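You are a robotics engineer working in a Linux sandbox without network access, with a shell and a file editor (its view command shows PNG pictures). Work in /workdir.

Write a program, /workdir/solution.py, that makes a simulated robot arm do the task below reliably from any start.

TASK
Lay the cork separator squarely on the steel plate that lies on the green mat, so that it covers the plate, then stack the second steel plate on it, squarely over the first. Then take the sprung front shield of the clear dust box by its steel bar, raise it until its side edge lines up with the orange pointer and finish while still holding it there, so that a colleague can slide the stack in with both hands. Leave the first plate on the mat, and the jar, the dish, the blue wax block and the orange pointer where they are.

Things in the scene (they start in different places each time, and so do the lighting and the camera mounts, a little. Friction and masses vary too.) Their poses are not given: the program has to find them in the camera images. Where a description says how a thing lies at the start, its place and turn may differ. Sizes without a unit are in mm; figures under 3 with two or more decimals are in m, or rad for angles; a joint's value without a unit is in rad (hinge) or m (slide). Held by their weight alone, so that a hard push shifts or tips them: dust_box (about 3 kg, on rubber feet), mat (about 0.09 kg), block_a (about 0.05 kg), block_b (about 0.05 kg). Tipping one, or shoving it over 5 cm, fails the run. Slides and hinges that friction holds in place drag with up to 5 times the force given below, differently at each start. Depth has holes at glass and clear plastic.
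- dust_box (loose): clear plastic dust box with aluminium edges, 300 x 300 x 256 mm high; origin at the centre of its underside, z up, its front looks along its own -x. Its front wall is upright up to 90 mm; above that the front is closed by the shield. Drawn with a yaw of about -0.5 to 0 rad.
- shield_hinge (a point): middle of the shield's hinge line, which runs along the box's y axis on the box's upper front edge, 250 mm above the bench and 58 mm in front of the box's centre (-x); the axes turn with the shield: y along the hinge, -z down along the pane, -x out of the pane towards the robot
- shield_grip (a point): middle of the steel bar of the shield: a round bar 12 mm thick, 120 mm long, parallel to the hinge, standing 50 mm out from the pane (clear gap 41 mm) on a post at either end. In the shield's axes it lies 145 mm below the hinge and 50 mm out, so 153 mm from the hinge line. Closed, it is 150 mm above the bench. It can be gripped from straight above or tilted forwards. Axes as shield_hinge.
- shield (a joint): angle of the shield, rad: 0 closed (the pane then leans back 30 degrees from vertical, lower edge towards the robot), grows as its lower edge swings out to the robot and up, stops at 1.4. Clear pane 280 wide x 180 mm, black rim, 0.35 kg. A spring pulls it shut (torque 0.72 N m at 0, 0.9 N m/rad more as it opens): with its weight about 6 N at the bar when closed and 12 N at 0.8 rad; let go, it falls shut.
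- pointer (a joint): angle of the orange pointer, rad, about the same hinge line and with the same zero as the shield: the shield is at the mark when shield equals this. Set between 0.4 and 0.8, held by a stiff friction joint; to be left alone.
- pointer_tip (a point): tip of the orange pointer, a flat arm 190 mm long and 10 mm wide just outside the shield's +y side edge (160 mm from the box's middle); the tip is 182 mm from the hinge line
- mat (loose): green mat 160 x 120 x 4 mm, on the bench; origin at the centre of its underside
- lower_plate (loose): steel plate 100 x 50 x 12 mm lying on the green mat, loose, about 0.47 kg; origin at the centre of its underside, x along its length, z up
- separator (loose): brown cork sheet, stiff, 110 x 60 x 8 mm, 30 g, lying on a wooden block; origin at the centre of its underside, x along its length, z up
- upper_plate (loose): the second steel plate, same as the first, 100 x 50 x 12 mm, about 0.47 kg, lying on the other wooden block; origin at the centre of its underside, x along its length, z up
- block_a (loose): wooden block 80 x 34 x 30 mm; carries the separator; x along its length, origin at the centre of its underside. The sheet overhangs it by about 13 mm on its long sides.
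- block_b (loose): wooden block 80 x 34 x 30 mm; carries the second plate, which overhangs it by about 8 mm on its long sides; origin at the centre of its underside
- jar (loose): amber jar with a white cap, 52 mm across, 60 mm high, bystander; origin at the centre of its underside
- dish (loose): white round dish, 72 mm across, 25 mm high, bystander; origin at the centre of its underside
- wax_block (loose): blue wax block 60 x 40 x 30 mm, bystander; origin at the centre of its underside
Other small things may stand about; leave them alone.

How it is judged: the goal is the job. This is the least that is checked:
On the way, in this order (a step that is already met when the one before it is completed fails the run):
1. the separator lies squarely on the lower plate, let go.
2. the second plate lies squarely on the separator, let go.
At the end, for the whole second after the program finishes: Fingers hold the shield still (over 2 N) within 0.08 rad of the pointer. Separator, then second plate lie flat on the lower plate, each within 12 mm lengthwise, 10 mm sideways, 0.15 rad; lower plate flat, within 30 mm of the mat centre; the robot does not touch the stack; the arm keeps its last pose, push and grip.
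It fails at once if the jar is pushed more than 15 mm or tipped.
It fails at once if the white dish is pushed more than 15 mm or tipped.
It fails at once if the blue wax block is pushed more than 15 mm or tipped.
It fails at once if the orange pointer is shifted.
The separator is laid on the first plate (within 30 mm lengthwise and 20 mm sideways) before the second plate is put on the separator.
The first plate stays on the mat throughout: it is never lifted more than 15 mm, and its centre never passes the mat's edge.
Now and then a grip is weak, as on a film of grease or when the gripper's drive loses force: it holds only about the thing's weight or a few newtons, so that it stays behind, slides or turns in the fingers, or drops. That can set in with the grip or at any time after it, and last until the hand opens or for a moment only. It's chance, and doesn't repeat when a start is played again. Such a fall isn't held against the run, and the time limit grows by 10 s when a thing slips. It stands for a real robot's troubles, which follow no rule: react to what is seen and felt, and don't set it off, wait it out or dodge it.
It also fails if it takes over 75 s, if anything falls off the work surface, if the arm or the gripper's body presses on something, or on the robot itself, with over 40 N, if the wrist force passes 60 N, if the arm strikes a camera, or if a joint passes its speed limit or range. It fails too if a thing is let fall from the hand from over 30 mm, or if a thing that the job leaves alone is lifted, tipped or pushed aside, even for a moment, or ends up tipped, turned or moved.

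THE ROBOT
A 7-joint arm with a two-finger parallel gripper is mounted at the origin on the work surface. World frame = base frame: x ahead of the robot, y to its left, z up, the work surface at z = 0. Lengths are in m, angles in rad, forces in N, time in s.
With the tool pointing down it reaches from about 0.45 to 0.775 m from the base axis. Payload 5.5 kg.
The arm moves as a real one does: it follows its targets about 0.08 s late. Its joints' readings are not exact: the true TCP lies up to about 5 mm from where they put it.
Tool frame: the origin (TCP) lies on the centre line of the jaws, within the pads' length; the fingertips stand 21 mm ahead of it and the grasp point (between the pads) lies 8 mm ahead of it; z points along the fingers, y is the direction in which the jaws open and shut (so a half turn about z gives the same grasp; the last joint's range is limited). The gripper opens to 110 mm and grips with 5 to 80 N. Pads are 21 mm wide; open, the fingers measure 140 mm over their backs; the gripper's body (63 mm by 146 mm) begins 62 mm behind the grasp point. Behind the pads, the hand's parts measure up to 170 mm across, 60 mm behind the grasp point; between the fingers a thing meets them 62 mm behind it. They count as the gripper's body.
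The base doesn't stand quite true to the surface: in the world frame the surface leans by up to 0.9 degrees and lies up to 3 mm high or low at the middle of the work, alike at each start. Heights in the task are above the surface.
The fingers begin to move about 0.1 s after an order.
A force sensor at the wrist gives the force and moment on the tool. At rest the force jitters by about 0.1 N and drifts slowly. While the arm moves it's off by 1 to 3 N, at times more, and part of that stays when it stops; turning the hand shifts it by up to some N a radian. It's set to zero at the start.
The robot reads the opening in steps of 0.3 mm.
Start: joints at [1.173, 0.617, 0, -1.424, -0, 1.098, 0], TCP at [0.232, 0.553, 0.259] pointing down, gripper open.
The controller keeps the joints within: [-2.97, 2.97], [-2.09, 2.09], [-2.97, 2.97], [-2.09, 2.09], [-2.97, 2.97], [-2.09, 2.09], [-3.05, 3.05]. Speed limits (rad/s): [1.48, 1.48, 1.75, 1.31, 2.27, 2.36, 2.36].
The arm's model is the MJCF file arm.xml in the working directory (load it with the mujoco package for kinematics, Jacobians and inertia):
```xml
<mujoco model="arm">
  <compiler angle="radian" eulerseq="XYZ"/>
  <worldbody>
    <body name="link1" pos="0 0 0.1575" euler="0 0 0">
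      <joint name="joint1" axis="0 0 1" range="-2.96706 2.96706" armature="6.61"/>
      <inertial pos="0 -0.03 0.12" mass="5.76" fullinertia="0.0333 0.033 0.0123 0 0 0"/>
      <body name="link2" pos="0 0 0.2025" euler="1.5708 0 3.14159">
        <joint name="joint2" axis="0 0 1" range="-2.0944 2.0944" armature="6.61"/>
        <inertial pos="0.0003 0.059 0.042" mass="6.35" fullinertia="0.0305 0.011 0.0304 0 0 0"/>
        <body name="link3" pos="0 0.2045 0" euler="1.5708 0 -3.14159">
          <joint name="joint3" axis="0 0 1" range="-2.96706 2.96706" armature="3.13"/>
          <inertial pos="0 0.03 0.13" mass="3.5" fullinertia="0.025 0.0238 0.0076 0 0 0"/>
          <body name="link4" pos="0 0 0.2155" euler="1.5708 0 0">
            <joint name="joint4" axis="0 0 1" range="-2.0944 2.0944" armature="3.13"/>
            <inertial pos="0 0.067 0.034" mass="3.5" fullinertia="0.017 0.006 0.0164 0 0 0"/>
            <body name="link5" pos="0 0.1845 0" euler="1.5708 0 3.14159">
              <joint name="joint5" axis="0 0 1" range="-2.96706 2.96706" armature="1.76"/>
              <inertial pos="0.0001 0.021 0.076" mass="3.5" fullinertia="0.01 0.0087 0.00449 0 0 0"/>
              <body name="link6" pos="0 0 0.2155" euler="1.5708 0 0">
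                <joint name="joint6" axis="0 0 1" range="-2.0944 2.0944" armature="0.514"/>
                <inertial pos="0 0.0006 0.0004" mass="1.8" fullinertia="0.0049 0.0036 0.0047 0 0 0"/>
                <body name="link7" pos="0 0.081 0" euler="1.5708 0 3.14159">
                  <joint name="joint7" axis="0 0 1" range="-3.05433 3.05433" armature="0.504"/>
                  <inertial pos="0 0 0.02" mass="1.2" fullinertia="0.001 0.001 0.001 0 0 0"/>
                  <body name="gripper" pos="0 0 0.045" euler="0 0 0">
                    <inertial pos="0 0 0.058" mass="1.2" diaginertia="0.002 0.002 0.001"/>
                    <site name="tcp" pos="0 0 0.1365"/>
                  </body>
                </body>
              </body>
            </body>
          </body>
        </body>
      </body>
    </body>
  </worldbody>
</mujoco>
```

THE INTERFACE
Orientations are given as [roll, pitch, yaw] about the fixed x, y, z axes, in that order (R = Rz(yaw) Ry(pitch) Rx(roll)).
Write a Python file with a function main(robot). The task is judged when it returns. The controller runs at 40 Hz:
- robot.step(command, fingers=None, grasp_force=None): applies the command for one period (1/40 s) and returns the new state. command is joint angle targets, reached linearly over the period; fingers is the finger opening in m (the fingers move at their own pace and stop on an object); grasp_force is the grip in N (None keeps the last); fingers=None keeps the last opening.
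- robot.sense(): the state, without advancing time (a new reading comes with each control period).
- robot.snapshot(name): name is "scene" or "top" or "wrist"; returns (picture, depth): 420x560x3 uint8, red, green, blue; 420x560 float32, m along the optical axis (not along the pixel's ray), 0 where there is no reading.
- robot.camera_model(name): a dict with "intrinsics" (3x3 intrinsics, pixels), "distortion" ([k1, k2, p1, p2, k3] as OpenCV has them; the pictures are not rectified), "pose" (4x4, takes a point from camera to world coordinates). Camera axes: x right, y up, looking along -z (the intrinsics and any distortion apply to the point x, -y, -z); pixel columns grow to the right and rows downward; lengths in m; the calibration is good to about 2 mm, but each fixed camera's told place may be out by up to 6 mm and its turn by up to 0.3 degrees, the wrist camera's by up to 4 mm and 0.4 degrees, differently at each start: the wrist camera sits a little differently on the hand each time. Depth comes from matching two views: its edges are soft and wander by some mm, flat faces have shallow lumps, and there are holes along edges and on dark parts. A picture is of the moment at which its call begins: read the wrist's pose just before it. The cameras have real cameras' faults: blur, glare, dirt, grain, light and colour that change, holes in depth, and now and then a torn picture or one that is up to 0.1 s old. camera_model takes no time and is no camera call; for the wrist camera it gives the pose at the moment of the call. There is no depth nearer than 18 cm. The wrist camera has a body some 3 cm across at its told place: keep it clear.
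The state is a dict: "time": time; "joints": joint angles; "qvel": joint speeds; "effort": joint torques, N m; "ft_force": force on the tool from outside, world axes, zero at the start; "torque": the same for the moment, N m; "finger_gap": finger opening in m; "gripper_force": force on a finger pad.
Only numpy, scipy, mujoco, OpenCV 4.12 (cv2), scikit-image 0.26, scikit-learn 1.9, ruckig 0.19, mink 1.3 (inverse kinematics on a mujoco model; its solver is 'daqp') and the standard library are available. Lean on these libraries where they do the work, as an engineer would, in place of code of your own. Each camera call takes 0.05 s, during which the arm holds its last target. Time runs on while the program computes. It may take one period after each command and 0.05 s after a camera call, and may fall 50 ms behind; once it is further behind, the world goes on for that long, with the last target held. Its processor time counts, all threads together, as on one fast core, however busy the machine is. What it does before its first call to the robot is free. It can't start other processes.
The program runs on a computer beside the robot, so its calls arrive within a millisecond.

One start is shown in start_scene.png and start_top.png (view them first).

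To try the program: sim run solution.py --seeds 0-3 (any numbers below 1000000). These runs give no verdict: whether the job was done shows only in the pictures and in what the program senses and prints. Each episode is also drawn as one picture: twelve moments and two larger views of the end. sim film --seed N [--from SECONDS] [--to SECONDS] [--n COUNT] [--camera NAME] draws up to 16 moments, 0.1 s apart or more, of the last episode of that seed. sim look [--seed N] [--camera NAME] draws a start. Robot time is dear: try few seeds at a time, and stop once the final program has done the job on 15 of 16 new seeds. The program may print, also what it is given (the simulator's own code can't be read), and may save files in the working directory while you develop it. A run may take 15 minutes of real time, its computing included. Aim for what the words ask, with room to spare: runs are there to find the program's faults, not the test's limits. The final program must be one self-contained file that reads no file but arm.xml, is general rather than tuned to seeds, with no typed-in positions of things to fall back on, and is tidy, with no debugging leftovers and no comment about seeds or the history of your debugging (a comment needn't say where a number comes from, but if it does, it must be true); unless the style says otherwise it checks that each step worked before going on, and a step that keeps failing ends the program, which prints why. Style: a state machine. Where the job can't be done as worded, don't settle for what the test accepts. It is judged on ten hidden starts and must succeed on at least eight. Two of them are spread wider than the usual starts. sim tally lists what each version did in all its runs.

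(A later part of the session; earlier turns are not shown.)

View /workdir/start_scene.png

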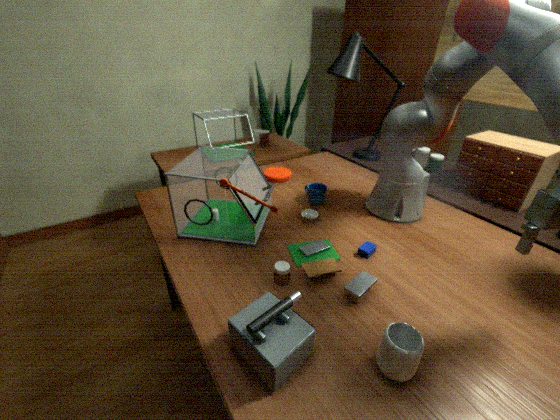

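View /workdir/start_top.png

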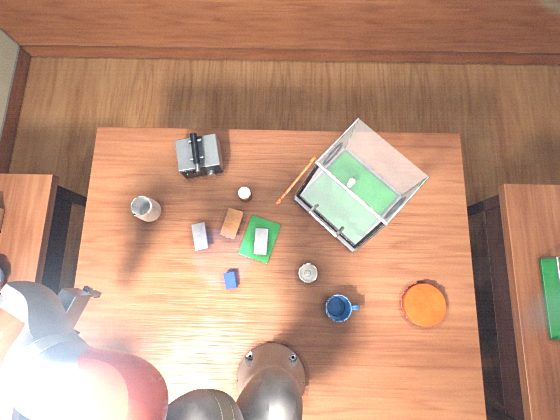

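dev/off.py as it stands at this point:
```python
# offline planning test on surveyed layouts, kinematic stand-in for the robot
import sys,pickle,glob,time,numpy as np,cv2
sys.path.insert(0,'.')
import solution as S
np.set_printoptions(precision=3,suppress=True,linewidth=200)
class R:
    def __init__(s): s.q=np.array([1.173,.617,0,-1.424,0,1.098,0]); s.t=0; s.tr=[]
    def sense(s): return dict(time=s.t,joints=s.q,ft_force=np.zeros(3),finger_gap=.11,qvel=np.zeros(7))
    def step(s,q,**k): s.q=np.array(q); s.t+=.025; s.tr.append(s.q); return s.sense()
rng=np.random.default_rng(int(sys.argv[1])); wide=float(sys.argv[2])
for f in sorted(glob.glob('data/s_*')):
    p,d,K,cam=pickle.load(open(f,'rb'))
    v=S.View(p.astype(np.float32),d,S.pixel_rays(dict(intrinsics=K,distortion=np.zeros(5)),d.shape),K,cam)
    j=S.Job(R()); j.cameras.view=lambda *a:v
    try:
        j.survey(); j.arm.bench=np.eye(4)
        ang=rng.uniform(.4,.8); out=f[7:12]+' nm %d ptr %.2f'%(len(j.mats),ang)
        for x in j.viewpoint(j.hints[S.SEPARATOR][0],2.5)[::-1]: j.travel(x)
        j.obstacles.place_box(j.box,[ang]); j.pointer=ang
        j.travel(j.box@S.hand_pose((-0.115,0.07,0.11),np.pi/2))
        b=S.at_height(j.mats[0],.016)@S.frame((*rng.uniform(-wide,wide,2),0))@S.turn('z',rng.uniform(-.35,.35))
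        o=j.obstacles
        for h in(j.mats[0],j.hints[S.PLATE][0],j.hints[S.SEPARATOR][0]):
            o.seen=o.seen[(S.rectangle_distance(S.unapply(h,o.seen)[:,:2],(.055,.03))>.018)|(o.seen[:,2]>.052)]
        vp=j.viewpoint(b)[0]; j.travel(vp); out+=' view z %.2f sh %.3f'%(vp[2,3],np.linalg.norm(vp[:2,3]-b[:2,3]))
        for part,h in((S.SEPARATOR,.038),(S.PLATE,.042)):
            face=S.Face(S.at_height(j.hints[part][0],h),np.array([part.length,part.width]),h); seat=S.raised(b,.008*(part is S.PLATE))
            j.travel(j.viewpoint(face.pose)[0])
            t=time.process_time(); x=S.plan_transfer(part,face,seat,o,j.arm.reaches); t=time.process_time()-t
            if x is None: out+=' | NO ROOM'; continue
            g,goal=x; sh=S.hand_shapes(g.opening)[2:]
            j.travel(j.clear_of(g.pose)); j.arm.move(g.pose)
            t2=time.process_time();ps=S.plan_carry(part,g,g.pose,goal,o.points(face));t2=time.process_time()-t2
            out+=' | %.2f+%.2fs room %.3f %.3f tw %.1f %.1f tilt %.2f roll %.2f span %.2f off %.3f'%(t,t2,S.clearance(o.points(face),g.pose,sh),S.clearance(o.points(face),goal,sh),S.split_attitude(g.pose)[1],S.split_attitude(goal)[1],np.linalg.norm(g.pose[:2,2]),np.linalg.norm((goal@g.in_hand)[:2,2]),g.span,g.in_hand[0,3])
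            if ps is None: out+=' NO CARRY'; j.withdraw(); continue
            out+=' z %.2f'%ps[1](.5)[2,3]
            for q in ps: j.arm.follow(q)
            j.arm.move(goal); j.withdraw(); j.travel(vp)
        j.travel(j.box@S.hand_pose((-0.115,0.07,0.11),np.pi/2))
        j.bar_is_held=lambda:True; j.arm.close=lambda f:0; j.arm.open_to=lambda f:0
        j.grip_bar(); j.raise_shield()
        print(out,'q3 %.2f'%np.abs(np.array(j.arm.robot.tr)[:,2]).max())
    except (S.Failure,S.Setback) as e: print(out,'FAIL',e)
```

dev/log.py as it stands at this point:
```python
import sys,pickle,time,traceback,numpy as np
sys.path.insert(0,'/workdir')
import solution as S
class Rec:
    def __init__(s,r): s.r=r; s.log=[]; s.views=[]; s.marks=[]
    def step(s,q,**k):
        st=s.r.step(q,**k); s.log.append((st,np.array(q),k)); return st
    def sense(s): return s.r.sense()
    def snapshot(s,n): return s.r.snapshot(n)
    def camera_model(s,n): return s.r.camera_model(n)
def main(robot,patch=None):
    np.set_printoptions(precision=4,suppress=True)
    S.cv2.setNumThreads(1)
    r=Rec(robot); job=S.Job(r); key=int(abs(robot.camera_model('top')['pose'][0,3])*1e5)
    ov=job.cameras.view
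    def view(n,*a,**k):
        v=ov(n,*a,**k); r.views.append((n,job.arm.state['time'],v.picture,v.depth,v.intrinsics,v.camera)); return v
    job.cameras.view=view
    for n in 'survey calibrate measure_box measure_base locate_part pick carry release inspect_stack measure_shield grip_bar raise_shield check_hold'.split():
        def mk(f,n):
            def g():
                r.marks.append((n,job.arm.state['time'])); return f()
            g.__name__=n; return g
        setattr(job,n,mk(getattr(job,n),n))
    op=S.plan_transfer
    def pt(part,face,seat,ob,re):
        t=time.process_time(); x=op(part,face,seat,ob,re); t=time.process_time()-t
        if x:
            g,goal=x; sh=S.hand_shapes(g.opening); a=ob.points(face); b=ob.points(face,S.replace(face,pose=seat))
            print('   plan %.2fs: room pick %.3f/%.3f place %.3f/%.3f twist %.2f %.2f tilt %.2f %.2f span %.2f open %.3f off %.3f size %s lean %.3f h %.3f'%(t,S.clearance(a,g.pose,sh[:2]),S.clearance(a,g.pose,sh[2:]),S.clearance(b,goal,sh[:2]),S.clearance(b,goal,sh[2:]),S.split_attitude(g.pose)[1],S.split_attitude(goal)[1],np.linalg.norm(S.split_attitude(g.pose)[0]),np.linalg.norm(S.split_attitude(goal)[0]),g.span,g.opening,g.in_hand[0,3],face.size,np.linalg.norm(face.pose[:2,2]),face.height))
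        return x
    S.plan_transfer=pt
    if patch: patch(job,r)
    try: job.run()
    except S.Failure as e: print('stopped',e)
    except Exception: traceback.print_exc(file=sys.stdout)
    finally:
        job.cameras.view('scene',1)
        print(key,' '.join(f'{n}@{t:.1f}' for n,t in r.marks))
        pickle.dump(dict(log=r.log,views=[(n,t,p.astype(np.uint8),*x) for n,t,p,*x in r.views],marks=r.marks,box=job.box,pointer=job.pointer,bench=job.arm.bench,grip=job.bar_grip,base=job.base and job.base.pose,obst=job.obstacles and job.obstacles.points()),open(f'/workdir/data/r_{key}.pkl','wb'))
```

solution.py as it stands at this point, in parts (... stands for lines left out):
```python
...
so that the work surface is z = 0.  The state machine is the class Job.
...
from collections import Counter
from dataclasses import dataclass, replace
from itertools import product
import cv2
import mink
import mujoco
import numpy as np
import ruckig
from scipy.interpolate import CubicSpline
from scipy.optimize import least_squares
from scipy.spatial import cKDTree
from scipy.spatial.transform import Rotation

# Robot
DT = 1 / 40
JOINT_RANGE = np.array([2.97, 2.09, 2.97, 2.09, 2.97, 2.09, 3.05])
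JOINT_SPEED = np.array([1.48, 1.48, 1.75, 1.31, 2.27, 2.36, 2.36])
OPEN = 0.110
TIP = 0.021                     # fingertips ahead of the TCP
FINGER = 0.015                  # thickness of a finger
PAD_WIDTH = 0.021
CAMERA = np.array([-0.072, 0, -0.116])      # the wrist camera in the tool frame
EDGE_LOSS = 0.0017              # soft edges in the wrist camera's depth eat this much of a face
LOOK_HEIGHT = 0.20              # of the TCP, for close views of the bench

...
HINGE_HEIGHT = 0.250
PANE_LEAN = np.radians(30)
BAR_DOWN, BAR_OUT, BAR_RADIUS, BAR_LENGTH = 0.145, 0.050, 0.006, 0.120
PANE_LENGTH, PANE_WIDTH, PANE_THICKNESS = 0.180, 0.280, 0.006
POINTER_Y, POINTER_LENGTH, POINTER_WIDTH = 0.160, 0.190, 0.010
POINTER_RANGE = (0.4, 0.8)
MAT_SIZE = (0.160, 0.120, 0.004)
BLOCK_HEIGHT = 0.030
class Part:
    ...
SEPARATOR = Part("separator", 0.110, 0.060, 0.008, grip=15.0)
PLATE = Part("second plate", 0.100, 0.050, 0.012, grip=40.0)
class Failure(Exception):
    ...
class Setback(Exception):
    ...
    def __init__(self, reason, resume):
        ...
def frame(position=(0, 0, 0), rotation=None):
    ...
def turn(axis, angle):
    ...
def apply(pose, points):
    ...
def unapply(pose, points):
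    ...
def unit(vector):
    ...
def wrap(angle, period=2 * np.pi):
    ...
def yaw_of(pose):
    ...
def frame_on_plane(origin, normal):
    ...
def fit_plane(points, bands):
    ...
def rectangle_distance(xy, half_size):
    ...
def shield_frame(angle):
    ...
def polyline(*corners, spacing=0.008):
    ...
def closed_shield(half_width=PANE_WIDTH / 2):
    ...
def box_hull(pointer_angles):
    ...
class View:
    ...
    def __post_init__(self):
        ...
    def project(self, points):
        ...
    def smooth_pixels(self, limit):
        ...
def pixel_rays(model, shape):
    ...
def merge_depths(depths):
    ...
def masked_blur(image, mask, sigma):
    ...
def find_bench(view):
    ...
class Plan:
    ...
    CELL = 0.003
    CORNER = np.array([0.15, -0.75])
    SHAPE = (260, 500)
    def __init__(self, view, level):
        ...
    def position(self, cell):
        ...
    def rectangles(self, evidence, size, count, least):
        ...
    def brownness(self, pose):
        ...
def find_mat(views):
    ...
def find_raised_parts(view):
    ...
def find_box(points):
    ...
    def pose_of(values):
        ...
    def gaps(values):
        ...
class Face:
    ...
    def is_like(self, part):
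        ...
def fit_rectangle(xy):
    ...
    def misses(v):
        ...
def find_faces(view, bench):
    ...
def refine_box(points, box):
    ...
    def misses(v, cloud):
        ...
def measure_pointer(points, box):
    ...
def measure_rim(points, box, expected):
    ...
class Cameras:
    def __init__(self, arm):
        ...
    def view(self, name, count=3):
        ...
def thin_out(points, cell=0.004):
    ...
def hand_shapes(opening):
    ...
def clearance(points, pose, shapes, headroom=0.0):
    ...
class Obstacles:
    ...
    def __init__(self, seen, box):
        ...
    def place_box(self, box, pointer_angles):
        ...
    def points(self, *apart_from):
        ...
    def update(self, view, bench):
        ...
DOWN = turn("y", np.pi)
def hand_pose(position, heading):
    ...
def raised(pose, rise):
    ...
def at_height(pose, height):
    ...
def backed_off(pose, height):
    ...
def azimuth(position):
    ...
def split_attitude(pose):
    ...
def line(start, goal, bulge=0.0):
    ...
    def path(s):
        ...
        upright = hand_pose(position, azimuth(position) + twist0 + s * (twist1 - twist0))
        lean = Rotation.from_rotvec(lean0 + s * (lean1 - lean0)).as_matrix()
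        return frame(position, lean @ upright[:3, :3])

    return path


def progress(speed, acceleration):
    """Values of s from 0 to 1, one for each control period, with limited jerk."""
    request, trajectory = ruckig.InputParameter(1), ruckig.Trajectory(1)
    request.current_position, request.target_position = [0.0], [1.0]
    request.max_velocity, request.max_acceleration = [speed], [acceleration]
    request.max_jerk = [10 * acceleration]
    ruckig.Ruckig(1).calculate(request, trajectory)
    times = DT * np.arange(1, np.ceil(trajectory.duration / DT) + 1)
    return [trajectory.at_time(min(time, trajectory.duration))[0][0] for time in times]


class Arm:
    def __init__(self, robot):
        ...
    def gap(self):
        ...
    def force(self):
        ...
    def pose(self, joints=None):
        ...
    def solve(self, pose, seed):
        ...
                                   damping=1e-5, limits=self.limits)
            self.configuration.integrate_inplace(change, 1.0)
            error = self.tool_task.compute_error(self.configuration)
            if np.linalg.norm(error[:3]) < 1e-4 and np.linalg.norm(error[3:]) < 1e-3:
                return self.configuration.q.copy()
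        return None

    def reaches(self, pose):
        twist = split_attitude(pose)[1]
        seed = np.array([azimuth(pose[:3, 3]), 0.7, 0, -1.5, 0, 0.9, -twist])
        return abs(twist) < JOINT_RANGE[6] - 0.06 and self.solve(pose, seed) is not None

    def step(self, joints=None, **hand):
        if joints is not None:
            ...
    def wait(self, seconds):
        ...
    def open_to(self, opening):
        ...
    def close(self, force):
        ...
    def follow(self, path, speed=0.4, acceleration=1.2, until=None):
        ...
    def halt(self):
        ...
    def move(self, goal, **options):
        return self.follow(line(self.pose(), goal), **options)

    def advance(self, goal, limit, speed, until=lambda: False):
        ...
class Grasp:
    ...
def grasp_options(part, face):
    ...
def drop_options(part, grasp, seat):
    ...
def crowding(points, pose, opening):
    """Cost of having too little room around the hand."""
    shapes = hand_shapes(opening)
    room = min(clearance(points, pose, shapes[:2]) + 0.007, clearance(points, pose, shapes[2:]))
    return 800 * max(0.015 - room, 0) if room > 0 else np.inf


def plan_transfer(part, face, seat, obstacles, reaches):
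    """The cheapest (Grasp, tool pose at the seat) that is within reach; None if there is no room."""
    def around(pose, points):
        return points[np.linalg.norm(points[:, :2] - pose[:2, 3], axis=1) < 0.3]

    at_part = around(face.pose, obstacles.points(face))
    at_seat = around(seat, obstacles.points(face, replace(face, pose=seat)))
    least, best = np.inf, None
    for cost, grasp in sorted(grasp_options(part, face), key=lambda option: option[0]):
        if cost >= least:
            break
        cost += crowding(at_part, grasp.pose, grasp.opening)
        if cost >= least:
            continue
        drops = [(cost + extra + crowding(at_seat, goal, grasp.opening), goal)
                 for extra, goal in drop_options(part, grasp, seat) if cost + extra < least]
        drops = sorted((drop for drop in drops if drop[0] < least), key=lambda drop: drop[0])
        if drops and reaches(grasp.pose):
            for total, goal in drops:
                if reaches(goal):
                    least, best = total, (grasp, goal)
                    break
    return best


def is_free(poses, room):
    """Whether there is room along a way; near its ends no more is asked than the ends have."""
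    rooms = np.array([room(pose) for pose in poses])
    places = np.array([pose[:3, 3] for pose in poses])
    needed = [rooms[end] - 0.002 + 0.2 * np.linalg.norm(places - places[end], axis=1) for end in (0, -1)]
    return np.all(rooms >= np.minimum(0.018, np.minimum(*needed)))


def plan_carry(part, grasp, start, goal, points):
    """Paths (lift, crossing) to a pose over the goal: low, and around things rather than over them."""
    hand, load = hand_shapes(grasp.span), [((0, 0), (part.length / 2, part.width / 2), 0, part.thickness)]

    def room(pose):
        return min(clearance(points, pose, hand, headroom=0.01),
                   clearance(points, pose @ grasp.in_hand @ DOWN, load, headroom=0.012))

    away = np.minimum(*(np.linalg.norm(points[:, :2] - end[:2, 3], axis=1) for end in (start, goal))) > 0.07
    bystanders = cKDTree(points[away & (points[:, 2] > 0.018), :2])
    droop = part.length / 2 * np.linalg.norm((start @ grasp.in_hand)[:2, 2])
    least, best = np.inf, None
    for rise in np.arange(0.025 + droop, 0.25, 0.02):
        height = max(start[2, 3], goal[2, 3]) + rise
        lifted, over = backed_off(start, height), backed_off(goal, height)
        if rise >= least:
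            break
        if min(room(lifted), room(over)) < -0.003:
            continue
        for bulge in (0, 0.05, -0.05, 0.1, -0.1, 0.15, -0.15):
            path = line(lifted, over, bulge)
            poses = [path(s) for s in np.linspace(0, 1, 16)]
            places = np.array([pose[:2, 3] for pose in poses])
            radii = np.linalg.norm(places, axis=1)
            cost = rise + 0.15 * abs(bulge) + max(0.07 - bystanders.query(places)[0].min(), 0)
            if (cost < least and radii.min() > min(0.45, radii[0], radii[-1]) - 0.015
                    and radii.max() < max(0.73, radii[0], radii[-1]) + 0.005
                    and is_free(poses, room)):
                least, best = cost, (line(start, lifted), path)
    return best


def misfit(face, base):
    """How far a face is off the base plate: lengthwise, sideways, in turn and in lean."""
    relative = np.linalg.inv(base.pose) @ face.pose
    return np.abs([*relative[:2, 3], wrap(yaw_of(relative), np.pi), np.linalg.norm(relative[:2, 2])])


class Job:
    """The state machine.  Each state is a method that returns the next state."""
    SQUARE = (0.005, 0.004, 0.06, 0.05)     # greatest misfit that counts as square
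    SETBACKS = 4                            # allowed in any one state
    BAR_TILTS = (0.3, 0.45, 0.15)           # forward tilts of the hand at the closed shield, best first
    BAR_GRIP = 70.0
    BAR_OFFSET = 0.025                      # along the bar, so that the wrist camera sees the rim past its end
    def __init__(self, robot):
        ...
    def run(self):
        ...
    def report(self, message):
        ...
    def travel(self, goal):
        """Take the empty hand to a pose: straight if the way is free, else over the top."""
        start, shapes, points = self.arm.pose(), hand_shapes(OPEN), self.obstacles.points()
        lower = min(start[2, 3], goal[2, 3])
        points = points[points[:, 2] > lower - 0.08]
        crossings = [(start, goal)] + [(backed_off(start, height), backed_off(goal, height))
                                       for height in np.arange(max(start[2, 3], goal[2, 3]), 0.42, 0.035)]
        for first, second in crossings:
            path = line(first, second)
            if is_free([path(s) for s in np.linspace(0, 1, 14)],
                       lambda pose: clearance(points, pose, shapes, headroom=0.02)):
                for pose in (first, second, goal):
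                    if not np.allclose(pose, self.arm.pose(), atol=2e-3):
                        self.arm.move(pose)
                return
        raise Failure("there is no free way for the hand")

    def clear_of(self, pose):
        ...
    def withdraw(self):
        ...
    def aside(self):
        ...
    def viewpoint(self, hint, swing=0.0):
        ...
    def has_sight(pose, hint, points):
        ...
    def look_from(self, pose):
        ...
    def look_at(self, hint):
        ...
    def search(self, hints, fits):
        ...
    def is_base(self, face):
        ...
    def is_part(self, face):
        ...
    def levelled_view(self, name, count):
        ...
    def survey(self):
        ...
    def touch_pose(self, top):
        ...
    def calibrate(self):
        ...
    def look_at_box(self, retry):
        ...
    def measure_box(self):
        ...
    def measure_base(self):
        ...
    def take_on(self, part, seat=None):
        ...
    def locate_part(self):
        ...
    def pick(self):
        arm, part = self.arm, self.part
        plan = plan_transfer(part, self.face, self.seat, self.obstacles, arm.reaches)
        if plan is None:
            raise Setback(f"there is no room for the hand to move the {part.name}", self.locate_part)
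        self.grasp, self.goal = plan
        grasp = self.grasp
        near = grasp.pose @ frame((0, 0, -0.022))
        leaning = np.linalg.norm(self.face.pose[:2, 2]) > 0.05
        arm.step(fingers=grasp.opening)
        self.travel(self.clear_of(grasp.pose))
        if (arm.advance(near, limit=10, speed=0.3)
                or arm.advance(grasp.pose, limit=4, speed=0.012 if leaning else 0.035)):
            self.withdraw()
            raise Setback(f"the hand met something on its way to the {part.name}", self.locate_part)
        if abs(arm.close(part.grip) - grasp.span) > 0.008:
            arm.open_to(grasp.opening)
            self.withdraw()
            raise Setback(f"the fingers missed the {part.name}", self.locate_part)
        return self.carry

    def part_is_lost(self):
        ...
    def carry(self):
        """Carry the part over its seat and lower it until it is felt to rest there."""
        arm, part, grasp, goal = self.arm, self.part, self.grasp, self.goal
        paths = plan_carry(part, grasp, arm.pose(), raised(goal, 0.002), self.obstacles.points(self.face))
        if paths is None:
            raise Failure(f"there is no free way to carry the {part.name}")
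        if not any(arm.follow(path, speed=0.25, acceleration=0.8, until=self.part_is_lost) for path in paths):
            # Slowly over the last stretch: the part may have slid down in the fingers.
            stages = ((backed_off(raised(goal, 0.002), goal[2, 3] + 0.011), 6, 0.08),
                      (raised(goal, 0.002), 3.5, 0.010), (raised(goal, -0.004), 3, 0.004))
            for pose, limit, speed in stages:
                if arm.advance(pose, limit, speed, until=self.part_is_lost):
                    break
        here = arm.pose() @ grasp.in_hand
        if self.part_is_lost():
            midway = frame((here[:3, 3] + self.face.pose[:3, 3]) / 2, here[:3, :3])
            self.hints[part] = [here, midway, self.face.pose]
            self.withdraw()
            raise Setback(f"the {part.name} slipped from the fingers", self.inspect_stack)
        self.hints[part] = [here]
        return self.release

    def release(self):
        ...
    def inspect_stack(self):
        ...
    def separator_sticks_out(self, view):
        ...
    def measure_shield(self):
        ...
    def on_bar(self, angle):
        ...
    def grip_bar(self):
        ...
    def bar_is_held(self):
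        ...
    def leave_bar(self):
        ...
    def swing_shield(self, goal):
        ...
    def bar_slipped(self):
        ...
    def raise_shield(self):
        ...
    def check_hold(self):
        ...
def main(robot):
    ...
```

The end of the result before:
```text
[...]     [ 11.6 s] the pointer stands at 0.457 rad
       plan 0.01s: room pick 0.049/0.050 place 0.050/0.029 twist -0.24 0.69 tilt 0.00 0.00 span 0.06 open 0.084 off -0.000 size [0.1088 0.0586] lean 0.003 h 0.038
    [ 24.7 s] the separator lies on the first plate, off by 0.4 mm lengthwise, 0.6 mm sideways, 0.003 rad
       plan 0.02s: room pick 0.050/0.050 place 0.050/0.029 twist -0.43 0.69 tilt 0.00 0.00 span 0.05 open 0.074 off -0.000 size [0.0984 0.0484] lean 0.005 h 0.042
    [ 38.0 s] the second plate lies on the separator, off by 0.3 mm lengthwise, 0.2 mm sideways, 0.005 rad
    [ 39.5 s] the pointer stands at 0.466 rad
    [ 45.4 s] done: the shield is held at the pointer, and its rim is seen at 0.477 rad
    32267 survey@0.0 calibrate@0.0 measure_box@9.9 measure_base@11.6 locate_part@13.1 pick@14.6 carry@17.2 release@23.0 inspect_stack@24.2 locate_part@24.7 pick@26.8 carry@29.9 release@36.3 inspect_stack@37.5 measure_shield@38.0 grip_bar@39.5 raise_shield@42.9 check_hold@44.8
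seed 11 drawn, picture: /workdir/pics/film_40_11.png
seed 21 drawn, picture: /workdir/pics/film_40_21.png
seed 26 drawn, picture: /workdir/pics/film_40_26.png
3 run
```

```bash
cd /workdir; python - <<'E'
s=open('solution.py').read()
def rep(a,b,n=1):
    global s
    assert s.count(a)==n,(s.count(a),a)
    s=s.replace(a,b)
i=s.index("def line(");j=s.index("def progress"); s=s[:i]+s[j:]
rep("OPEN = 0.110\n","""SHOULDER = np.array([0, 0, 0.360])
WRIST = np.array([0, 0, -0.2625])           # centre of the wrist in the tool frame
FOLDED, STRETCHED = 0.424, 0.810            # usable distances from the shoulder to the wrist
OPEN = 0.110
""")
rep('''    def reaches(self, pose):
        twist =''','''    def wrist_from_shoulder(self, pose):
        return apply(pose, WRIST) - unapply(self.bench, SHOULDER)

    def spans(self, pose):
        return FOLDED - 1e-3 < np.linalg.norm(self.wrist_from_shoulder(pose)) < STRETCHED

    def reaches(self, pose):
        twist =''')
rep("return abs(twist) < JOINT_RANGE[6] - 0.06 and self.solve(pose, seed) is not None\n",'''return self.spans(pose) and abs(twist) < JOINT_RANGE[6] - 0.06 and self.solve(pose, seed) is not None

    def line(self, start, goal, bulge=0.0):
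        """A path s -> pose, s from 0 to 1, bowed sideways by `bulge`.

        It skirts the space that the elbow cannot fold into, and the hand turns
        the way round that keeps the last joint within its range.
        """
        (lean0, twist0), (lean1, twist1) = split_attitude(start), split_attitude(goal)
        shift = goal[:3, 3] - start[:3, 3]
        side = bulge * np.cross([0, 0, 1.0], shift) / max(np.linalg.norm(shift), 1e-6)

        def path(s):
            position = start[:3, 3] + s * shift + 4 * s * (1 - s) * side
            upright = hand_pose(position, azimuth(position) + twist0 + s * (twist1 - twist0))
            pose = frame(position, Rotation.from_rotvec(lean0 + s * (lean1 - lean0)).as_matrix() @ upright[:3, :3])
            wrist = self.wrist_from_shoulder(pose)
            lack = np.sqrt(max(FOLDED ** 2 - wrist[2] ** 2, 0)) - np.linalg.norm(wrist[:2])
            pose[:2, 3] += max(lack, 0) * unit(wrist[:2])
            return pose

        return path
''')
rep("self.follow(line(self.pose(), goal), **options)","self.follow(self.line(self.pose(), goal), **options)")
rep("def plan_transfer(part, face, seat, obstacles, reaches):","def plan_transfer(arm, part, face, seat, obstacles):")
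rep('''    at_part = around(''','''    def reaches(pose):
        return arm.reaches(pose) and arm.spans(backed_off(pose, max(pose[2, 3], 0.055) + 0.05))

    at_part = around(''')
rep("plan_transfer(part, self.face, self.seat, self.obstacles, arm.reaches)","plan_transfer(arm, part, self.face, self.seat, self.obstacles)")
rep("def plan_carry(part,","def plan_carry(arm, part,"); rep("= plan_carry(part,","= plan_carry(arm, part,")
rep("path = line(lifted, over, bulge)","path = arm.line(lifted, over, bulge)")
rep("(line(start, lifted), path)","(arm.line(start, lifted), path)")
rep("path = line(first, second)","path = self.arm.line(first, second)")
rep('''            places = np.array([pose[:2, 3] for pose in poses])
            radii = np.linalg.norm(places, axis=1)
            cost = rise + 0.15 * abs(bulge) + max(0.07 - bystanders.query(places)[0].min(), 0)
            if (cost < least and radii.min() > min(0.45, radii[0], radii[-1]) - 0.015
                    and radii.max() < max(0.73, radii[0], radii[-1]) + 0.005
                    and is_free(poses, room)):
''','''            nearest = bystanders.query([pose[:2, 3] for pose in poses])[0].min()
            cost = rise + 0.15 * abs(bulge) + max(0.07 - nearest, 0)
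            if cost < least and all(map(arm.spans, poses)) and is_free(poses, room):
''')
rep('''            if is_free([path(s) for s in np.linspace(0, 1, 14)],
                       lambda pose: clearance(points, pose, shapes, headroom=0.02)):
''','''            poses = [path(s) for s in np.linspace(0, 1, 14)]
            if all(map(self.arm.spans, poses)) and is_free(poses, lambda at: clearance(points, at, shapes, 0.02)):
''')
open('solution.py','w').write(s)
s=open('dev/off.py').read().replace("plan_carry(part,","plan_carry(j.arm,part,").replace("plan_transfer(part,face,seat,o,j.arm.reaches)","plan_transfer(j.arm,part,face,seat,o)")
s=s.replace("j.arm.bench=np.eye(4)","j.arm.bench=S.turn('y',.006)@S.turn('x',.01)")
open('dev/off.py','w').write(s)
s=open('dev/log.py').read().replace("pt(part,face,seat,ob,re)","pt(arm,part,face,seat,ob)").replace("op(part,face,seat,ob,re)","op(arm,part,face,seat,ob)")
open('dev/log.py','w').write(s)
E
for i in 1 2 3 4; do (for k in 0 4 8; do OMP_NUM_THREADS=1 python dev/off.py $((i+k)) .045; done) > /tmp/o$i & done; wait; cat /tmp/o? | wc -l; cat /tmp/o? | grep -E "FAIL|NO | z 0.1[2-9]|room 0.00| 0.00[0-9] tw"
```

View /workdir/pics/film_40_26.png

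```text
288
34808 nm 4 ptr 0.72 view z 0.20 sh 0.000 | 0.01+0.10s room 0.050 0.019 tw -0.4 -0.2 tilt 0.00 roll 0.00 span 0.06 off -0.000 z 0.12 | 0.01+0.09s room 0.050 0.019 tw -0.9 -0.2 tilt 0.00 roll 0.00 span 0.05 off -0.000 z 0.12 q3 0.03
35224 nm 4 ptr 0.41 view z 0.20 sh 0.000 | 0.03+0.11s room 0.050 0.021 tw -0.9 0.5 tilt 0.00 roll 0.00 span 0.06 off -0.012 z 0.14 | 0.03+0.02s room 0.050 0.021 tw -0.5 -2.6 tilt 0.00 roll 0.00 span 0.05 off 0.012 z 0.08 q3 0.07
34648 nm 4 ptr 0.72 view z 0.20 sh 0.045 | 0.05+0.02s room 0.050 0.023 tw 2.7 2.6 tilt 0.25 roll 0.00 span 0.06 off 0.001 z 0.12 | 0.05+0.02s room 0.050 0.021 tw 2.8 2.6 tilt 0.25 roll 0.00 span 0.05 off 0.002 z 0.10 q3 0.05
34808 nm 4 ptr 0.61 view z 0.20 sh 0.000 | 0.01+0.08s room 0.050 0.035 tw -0.4 -0.4 tilt 0.00 roll 0.00 span 0.06 off -0.000 z 0.12 | 0.01+0.08s room 0.050 0.035 tw -0.9 -0.4 tilt 0.00 roll 0.00 span 0.05 off -0.000 z 0.12 q3 0.04
35224 nm 4 ptr 0.79 view z 0.20 sh 0.045 | 0.33+0.04s room 0.050 0.008 tw -0.8 -2.9 tilt 0.48 roll 0.00 span 0.06 off 0.010 z 0.08 | 0.26+0.02s room 0.050 0.018 tw 1.1 1.8 tilt 0.25 roll 0.00 span 0.10 off 0.002 z 0.08 q3 0.05
32267 nm 4 ptr 0.52 view z 0.20 sh 0.045 | 0.32+0.15s room 0.050 0.011 tw -0.2 -2.4 tilt 0.00 roll 0.16 span 0.06 off -0.012 z 0.14 | 0.32+0.07s room 0.050 0.022 tw 1.0 2.4 tilt 0.48 roll 0.00 span 0.10 off 0.003 z 0.10 q3 0.06
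32660 nm 4 ptr 0.79 view z 0.20 sh 0.045 | 0.04+0.10s room 0.050 0.042 tw 2.6 2.7 tilt 0.25 roll 0.00 span 0.06 off 0.001 z 0.12 | 0.04+0.05s room 0.050 0.040 tw 2.8 2.7 tilt 0.25 roll 0.00 span 0.05 off 0.002 z 0.08 q3 0.06
```

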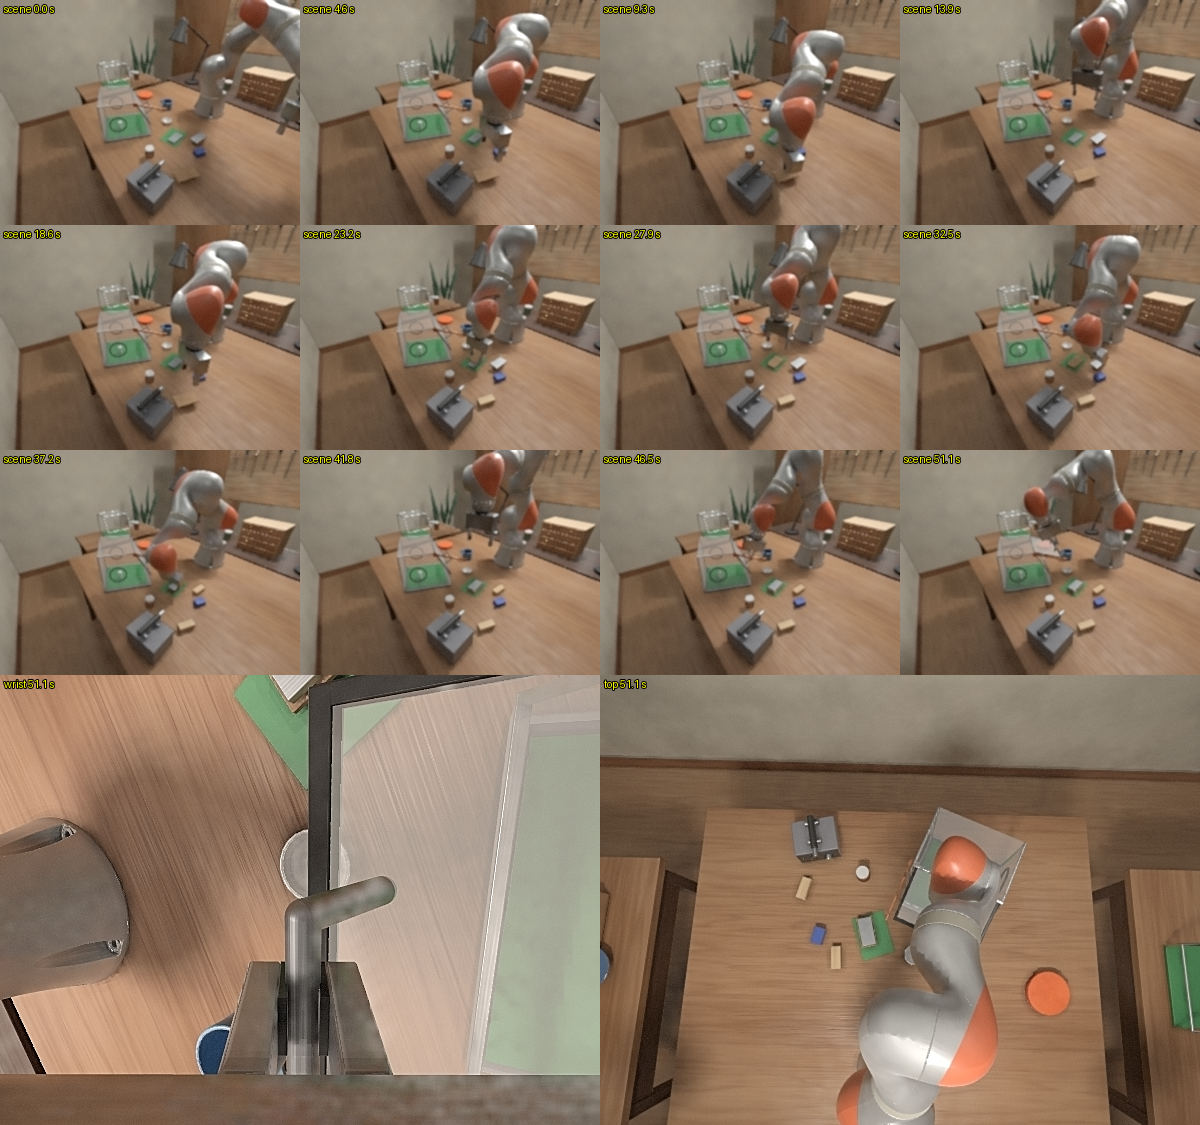

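```bash
cd /workdir; sed -i 's/BAR_TILTS = (0.3, 0.45, 0.15)           #/BAR_TILTS = (0.3, 0.45, 0.15, 0.6, 0.0) #/' solution.py; grep -n BAR_TILTS solution.py; cat > dev/drop.py <<'E'
import sys,numpy as np
sys.path.insert(0,'/workdir/dev'); sys.path.insert(0,'/workdir')
import log, solution as S
def main(robot):
    rng=np.random.default_rng(int(abs(robot.camera_model('top')['pose'][1,3])*1e5))
    def patch(job,r):
        # drop each part when it is this far from its start / from its seat
        mode={p:(rng.choice(['start','seat']),rng.uniform(.015,.075)) for p in(S.SEPARATOR,S.PLATE)}
        print(mode.values()); st=dict(n=0); os_=r.step
        def step(q,**k):
            if r.marks[-1][0]=='carry' and job.part in mode:
                p=job.arm.pose(job.arm.state['joints'])[:2,3]; w,d=mode[job.part]
                if (np.linalg.norm(p-job.grasp.pose[:2,3])>d if w=='start' else np.linalg.norm(p-job.goal[:2,3])<d):
                    del mode[job.part]; st['n']=6; k=dict(fingers=job.grasp.span+.01)
            if st['n']:
                st['n']-=1
                if not st['n']: k=dict(fingers=0.)
            return os_(q,**k)
        r.step=step
        def measure_shield(): return None
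        job.measure_shield=measure_shield
    log.main(robot,patch)
E
sim run dev/drop.py --seeds 21,13,16,29
```

```text
839:    BAR_TILTS = (0.3, 0.45, 0.15, 0.6, 0.0) # forward tilts of the hand at the closed shield, best first
1198:        for tilt in self.BAR_TILTS:
seed 21: ran (56.89 s, 1.12 s of it while the program computed)
  peaks (forces smoothed over 0.04 s; joint_speed as a share of its limit): {'wrist_N': 7.43, 'joint_speed': 0.8}
  printed:
    dict_values([(np.str_('seat'), 0.042867963803051204), (np.str_('seat'), 0.0587953083240625)])
    [ 10.3 s] wrist camera corrected by [-1.1 -2.4 -2.6] mm
    [ 12.0 s] the pointer stands at 0.649 rad
       plan 0.16s: room pick 0.050/0.050 place 0.050/0.024 twist -0.30 0.00 tilt 0.25 0.25 span 0.06 open 0.084 off -0.024 size [0.1081 0.059 ] lean 0.002 h 0.038
    [ 21.9 s] carry: the separator slipped from the fingers
    [ 23.2 s] inspect_stack: the separator is off by 10.8 mm lengthwise, 5.0 mm sideways, 0.020 rad
       plan 0.06s: room pick 0.050/0.034 place 0.050/0.024 twist -0.04 0.00 tilt 0.25 0.25 span 0.06 open 0.084 off -0.024 size [0.1102 0.0591] lean 0.007 h 0.024
    [ 34.2 s] the separator lies on the first plate, off by 0.3 mm lengthwise, 0.5 mm sideways, 0.002 rad
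       plan 0.19s: room pick 0.050/0.050 place 0.050/0.022 twist -0.63 0.00 tilt 0.25 0.25 span 0.05 open 0.074 off -0.025 size [0.0985 0.0491] lean 0.001 h 0.042
    [ 43.2 s] carry: the second plate slipped from the fingers
    [ 44.4 s] inspect_stack: the second plate is off by 19.8 mm lengthwise, 15.9 mm sideways, 0.000 rad
       plan 0.11s: room pick 0.050/0.042 place 0.022/0.022 twist -0.03 0.00 tilt 0.25 0.25 span 0.05 open 0.074 off -0.025 size [0.0992 0.0502] lean 0.004 h 0.036
    [ 55.4 s] the second plate lies on the separator, off by 0.0 mm lengthwise, 0.9 mm sideways, 0.010 rad
    34750 survey@0.0 calibrate@0.0 measure_box@10.3 measure_base@12.0 locate_part@13.6 pick@15.1 carry@18.9 inspect_stack@21.9 locate_part@23.2 pick@24.1 carry@27.9 release@31.7 inspect_stack@32.9 locate_part@34.2 pick@36.0 carry@39.7 inspect_stack@43.2 locate_part@44.4 pick@45.4 carry@49.1 release@52.9 inspect_stack@54.1
seed 13: ran (48.19 s, 0.97 s of it while the program computed)
  peaks (forces smoothed over 0.04 s; joint_speed as a share of its limit): {'wrist_N': 37.94, 'joint_speed': 0.8}
  printed:
    dict_values([(np.str_('seat'), 0.07354416895416235), (np.str_('start'), 0.05331632484334494)])
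    [  9.4 s] wrist camera corrected by [-3.1 -1.4 -0.4] mm
    [ 11.3 s] the pointer stands at 0.428 rad
       plan 0.02s: room pick 0.031/0.050 place 0.050/0.050 twist -0.25 0.07 tilt 0.00 0.00 span 0.06 open 0.084 off -0.000 size [0.1105 0.0593] lean 0.005 h 0.038
    [ 20.7 s] carry: the separator slipped from the fingers
    [ 21.4 s] inspect_stack: the separator is off by 0.6 mm lengthwise, 37.8 mm sideways, 0.083 rad
       plan 0.05s: room pick -0.007/0.050 place 0.050/0.050 twist 0.06 0.06 tilt 0.02 0.00 span 0.06 open 0.084 off 0.012 size [0.1102 0.0613] lean 0.271 h 0.021
    [ 26.8 s] pick: the hand met something on its way to the separator
       plan 0.06s: room pick -0.007/0.050 place 0.050/0.050 twist 0.05 0.07 tilt 0.02 0.00 span 0.06 open 0.084 off -0.000 size [0.1105 0.0612] lean 0.273 h 0.021
    [ 31.9 s] pick: the hand met something on its way to the separator
       plan 0.05s: room pick -0.007/0.050 place 0.050/0.050 twist 0.06 0.07 tilt 0.02 0.00 span 0.06 open 0.072 off -0.000 size [0.1108 0.0615] lean 0.272 h 0.021
    [ 36.9 s] pick: the hand met something on its way to the separator
       plan 0.05s: room pick -0.006/0.050 place 0.050/0.050 twist 0.06 0.07 tilt 0.02 0.00 span 0.06 open 0.084 off -0.012 size [0.1099 0.0614] lean 0.273 h 0.021
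    [ 41.9 s] pick: the hand met something on its way to the separator
       plan 0.05s: room pick -0.007/0.050 place 0.050/0.050 twist 0.06 0.07 tilt 0.02 0.00 span 0.06 open 0.072 off -0.000 size [0.1107 0.0612] lean 0.271 h 0.021
    [ 46.8 s] pick: the hand met something on its way to the separator
    stopped pick keeps failing: the hand met something on its way to the separator
    34999 survey@0.0 calibrate@0.0 measure_box@9.4 measure_base@11.3 locate_part@13.0 pick@14.7 carry@17.6 inspect_stack@20.7 locate_part@21.4 pick@22.4 locate_part@26.8 pick@27.6 locate_part@31.9 pick@32.5 locate_part@36.9 pick@37.5 locate_part@41.9 pick@42.5
seed 16: ran (73.05 s, 0.68 s of it while the program computed)
  peaks (forces smoothed over 0.04 s; joint_speed as a share of its limit): {'wrist_N': 8.12, 'joint_speed': 0.8}
  printed:
    dict_values([(np.str_('seat'), 0.07236744716268943), (np.str_('seat'), 0.03140139802100435)])
    [ 10.3 s] wrist camera corrected by [-0.4  1.8 -2.9] mm
    [ 12.6 s] the pointer stands at 0.639 rad
       plan 0.02s: room pick 0.050/0.050 place 0.025/0.034 twist 2.67 2.40 tilt 0.00 0.00 span 0.06 open 0.084 off -0.000 size [0.109 0.059] lean 0.002 h 0.038
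    [ 25.1 s] carry: the separator slipped from the fingers
    [ 28.8 s] inspect_stack: the separator is off by 2.9 mm lengthwise, 6.2 mm sideways, 0.021 rad
       plan 0.02s: room pick 0.032/0.031 place 0.025/0.034 twist 2.41 2.40 tilt 0.00 0.00 span 0.06 open 0.084 off -0.000 size [0.109  0.0597] lean 0.004 h 0.024
    [ 44.2 s] the separator lies on the first plate, off by 0.1 mm lengthwise, 0.1 mm sideways, 0.003 rad
       plan 0.02s: room pick 0.050/0.050 place 0.050/0.034 twist 2.78 2.40 tilt 0.00 0.00 span 0.05 open 0.074 off -0.000 size [0.0982 0.0486] lean 0.002 h 0.042
    [ 53.8 s] carry: the second plate slipped from the fingers
    [ 57.4 s] inspect_stack: the second plate is off by 0.9 mm lengthwise, 5.3 mm sideways, 0.014 rad
       plan 0.02s: room pick 0.050/0.035 place 0.050/0.034 twist 2.43 2.40 tilt 0.00 0.00 span 0.05 open 0.074 off -0.000 size [0.0993 0.0496] lean 0.003 h 0.036
    [ 71.5 s] the second plate lies on the separator, off by 0.0 mm lengthwise, 0.0 mm sideways, 0.007 rad
    32660 survey@0.0 calibrate@0.0 measure_box@10.3 measure_base@12.6 locate_part@14.6 pick@16.5 carry@21.3 inspect_stack@25.1 locate_part@28.8 pick@29.6 carry@35.6 release@39.3 inspect_stack@40.5 locate_part@44.2 pick@45.7 carry@50.5 inspect_stack@53.8 locate_part@57.4 pick@58.2 carry@63.0 release@66.7 inspect_stack@67.9
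seed 29: ran (52.55 s, 0.92 s of it while the program computed)
  peaks (forces smoothed over 0.04 s; joint_speed as a share of its limit): {'wrist_N': 13.85, 'joint_speed': 0.8}
  printed:
    dict_values([(np.str_('start'), 0.055216835486099916), (np.str_('start'), 0.06163500154576036)])
    [ 10.6 s] wrist camera corrected by [-0.8  1.2 -2. ] mm
    [ 12.6 s] the pointer stands at 0.443 rad
       plan 0.01s: room pick 0.050/0.050 place 0.050/0.050 twist 0.05 -0.26 tilt 0.00 0.00 span 0.06 open 0.084 off -0.000 size [0.1085 0.0587] lean 0.004 h 0.038
    [ 21.3 s] carry: the separator slipped from the fingers
       plan 0.06s: room pick -0.005/0.050 place 0.050/0.050 twist -0.12 -0.25 tilt 0.03 0.00 span 0.06 open 0.072 off -0.000 size [0.1104 0.0605] lean 0.061 h 0.011
    [ 28.3 s] pick: the hand met something on its way to the separator
       plan 0.06s: room pick -0.004/0.050 place 0.050/0.050 twist -0.11 -0.25 tilt 0.03 0.00 span 0.06 open 0.072 off 0.012 size [0.1102 0.0601] lean 0.062 h 0.011
    [ 33.2 s] pick: the hand met something on its way to the separator
       plan 0.06s: room pick -0.003/0.050 place 0.050/0.050 twist -0.11 -0.25 tilt 0.03 0.00 span 0.06 open 0.072 off 0.012 size [0.1105 0.0603] lean 0.061 h 0.011
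    [ 38.3 s] pick: the hand met something on its way to the separator
       plan 0.06s: room pick -0.002/0.050 place 0.048/0.050 twist -0.11 -0.24 tilt 0.28 0.25 span 0.06 open 0.072 off 0.013 size [0.1102 0.0602] lean 0.061 h 0.011
    [ 44.2 s] pick: the hand met something on its way to the separator
       plan 0.06s: room pick -0.001/0.035 place 0.024/0.050 twist -0.11 -0.25 tilt 0.53 0.50 span 0.06 open 0.072 off 0.001 size [0.1104 0.0603] lean 0.063 h 0.011
    [ 51.2 s] pick: the hand met something on its way to the separator
    stopped pick keeps failing: the hand met something on its way to the separator
    35160 survey@0.0 calibrate@0.0 measure_box@10.6 measure_base@12.6 locate_part@14.4 pick@15.8 carry@19.0 inspect_stack@21.3 locate_part@22.0 pick@24.0 locate_part@28.3 pick@28.9 locate_part@33.2 pick@34.0 locate_part@38.3 pick@39.1 locate_part@44.2 pick@45.4
seed 13 drawn, picture: /workdir/pics/film_44_13.png
seed 16 drawn, picture: /workdir/pics/film_44_16.png
seed 21 drawn, picture: /workdir/pics/film_44_21.png
seed 29 drawn, picture: /workdir/pics/film_44_29.png
4 run
```

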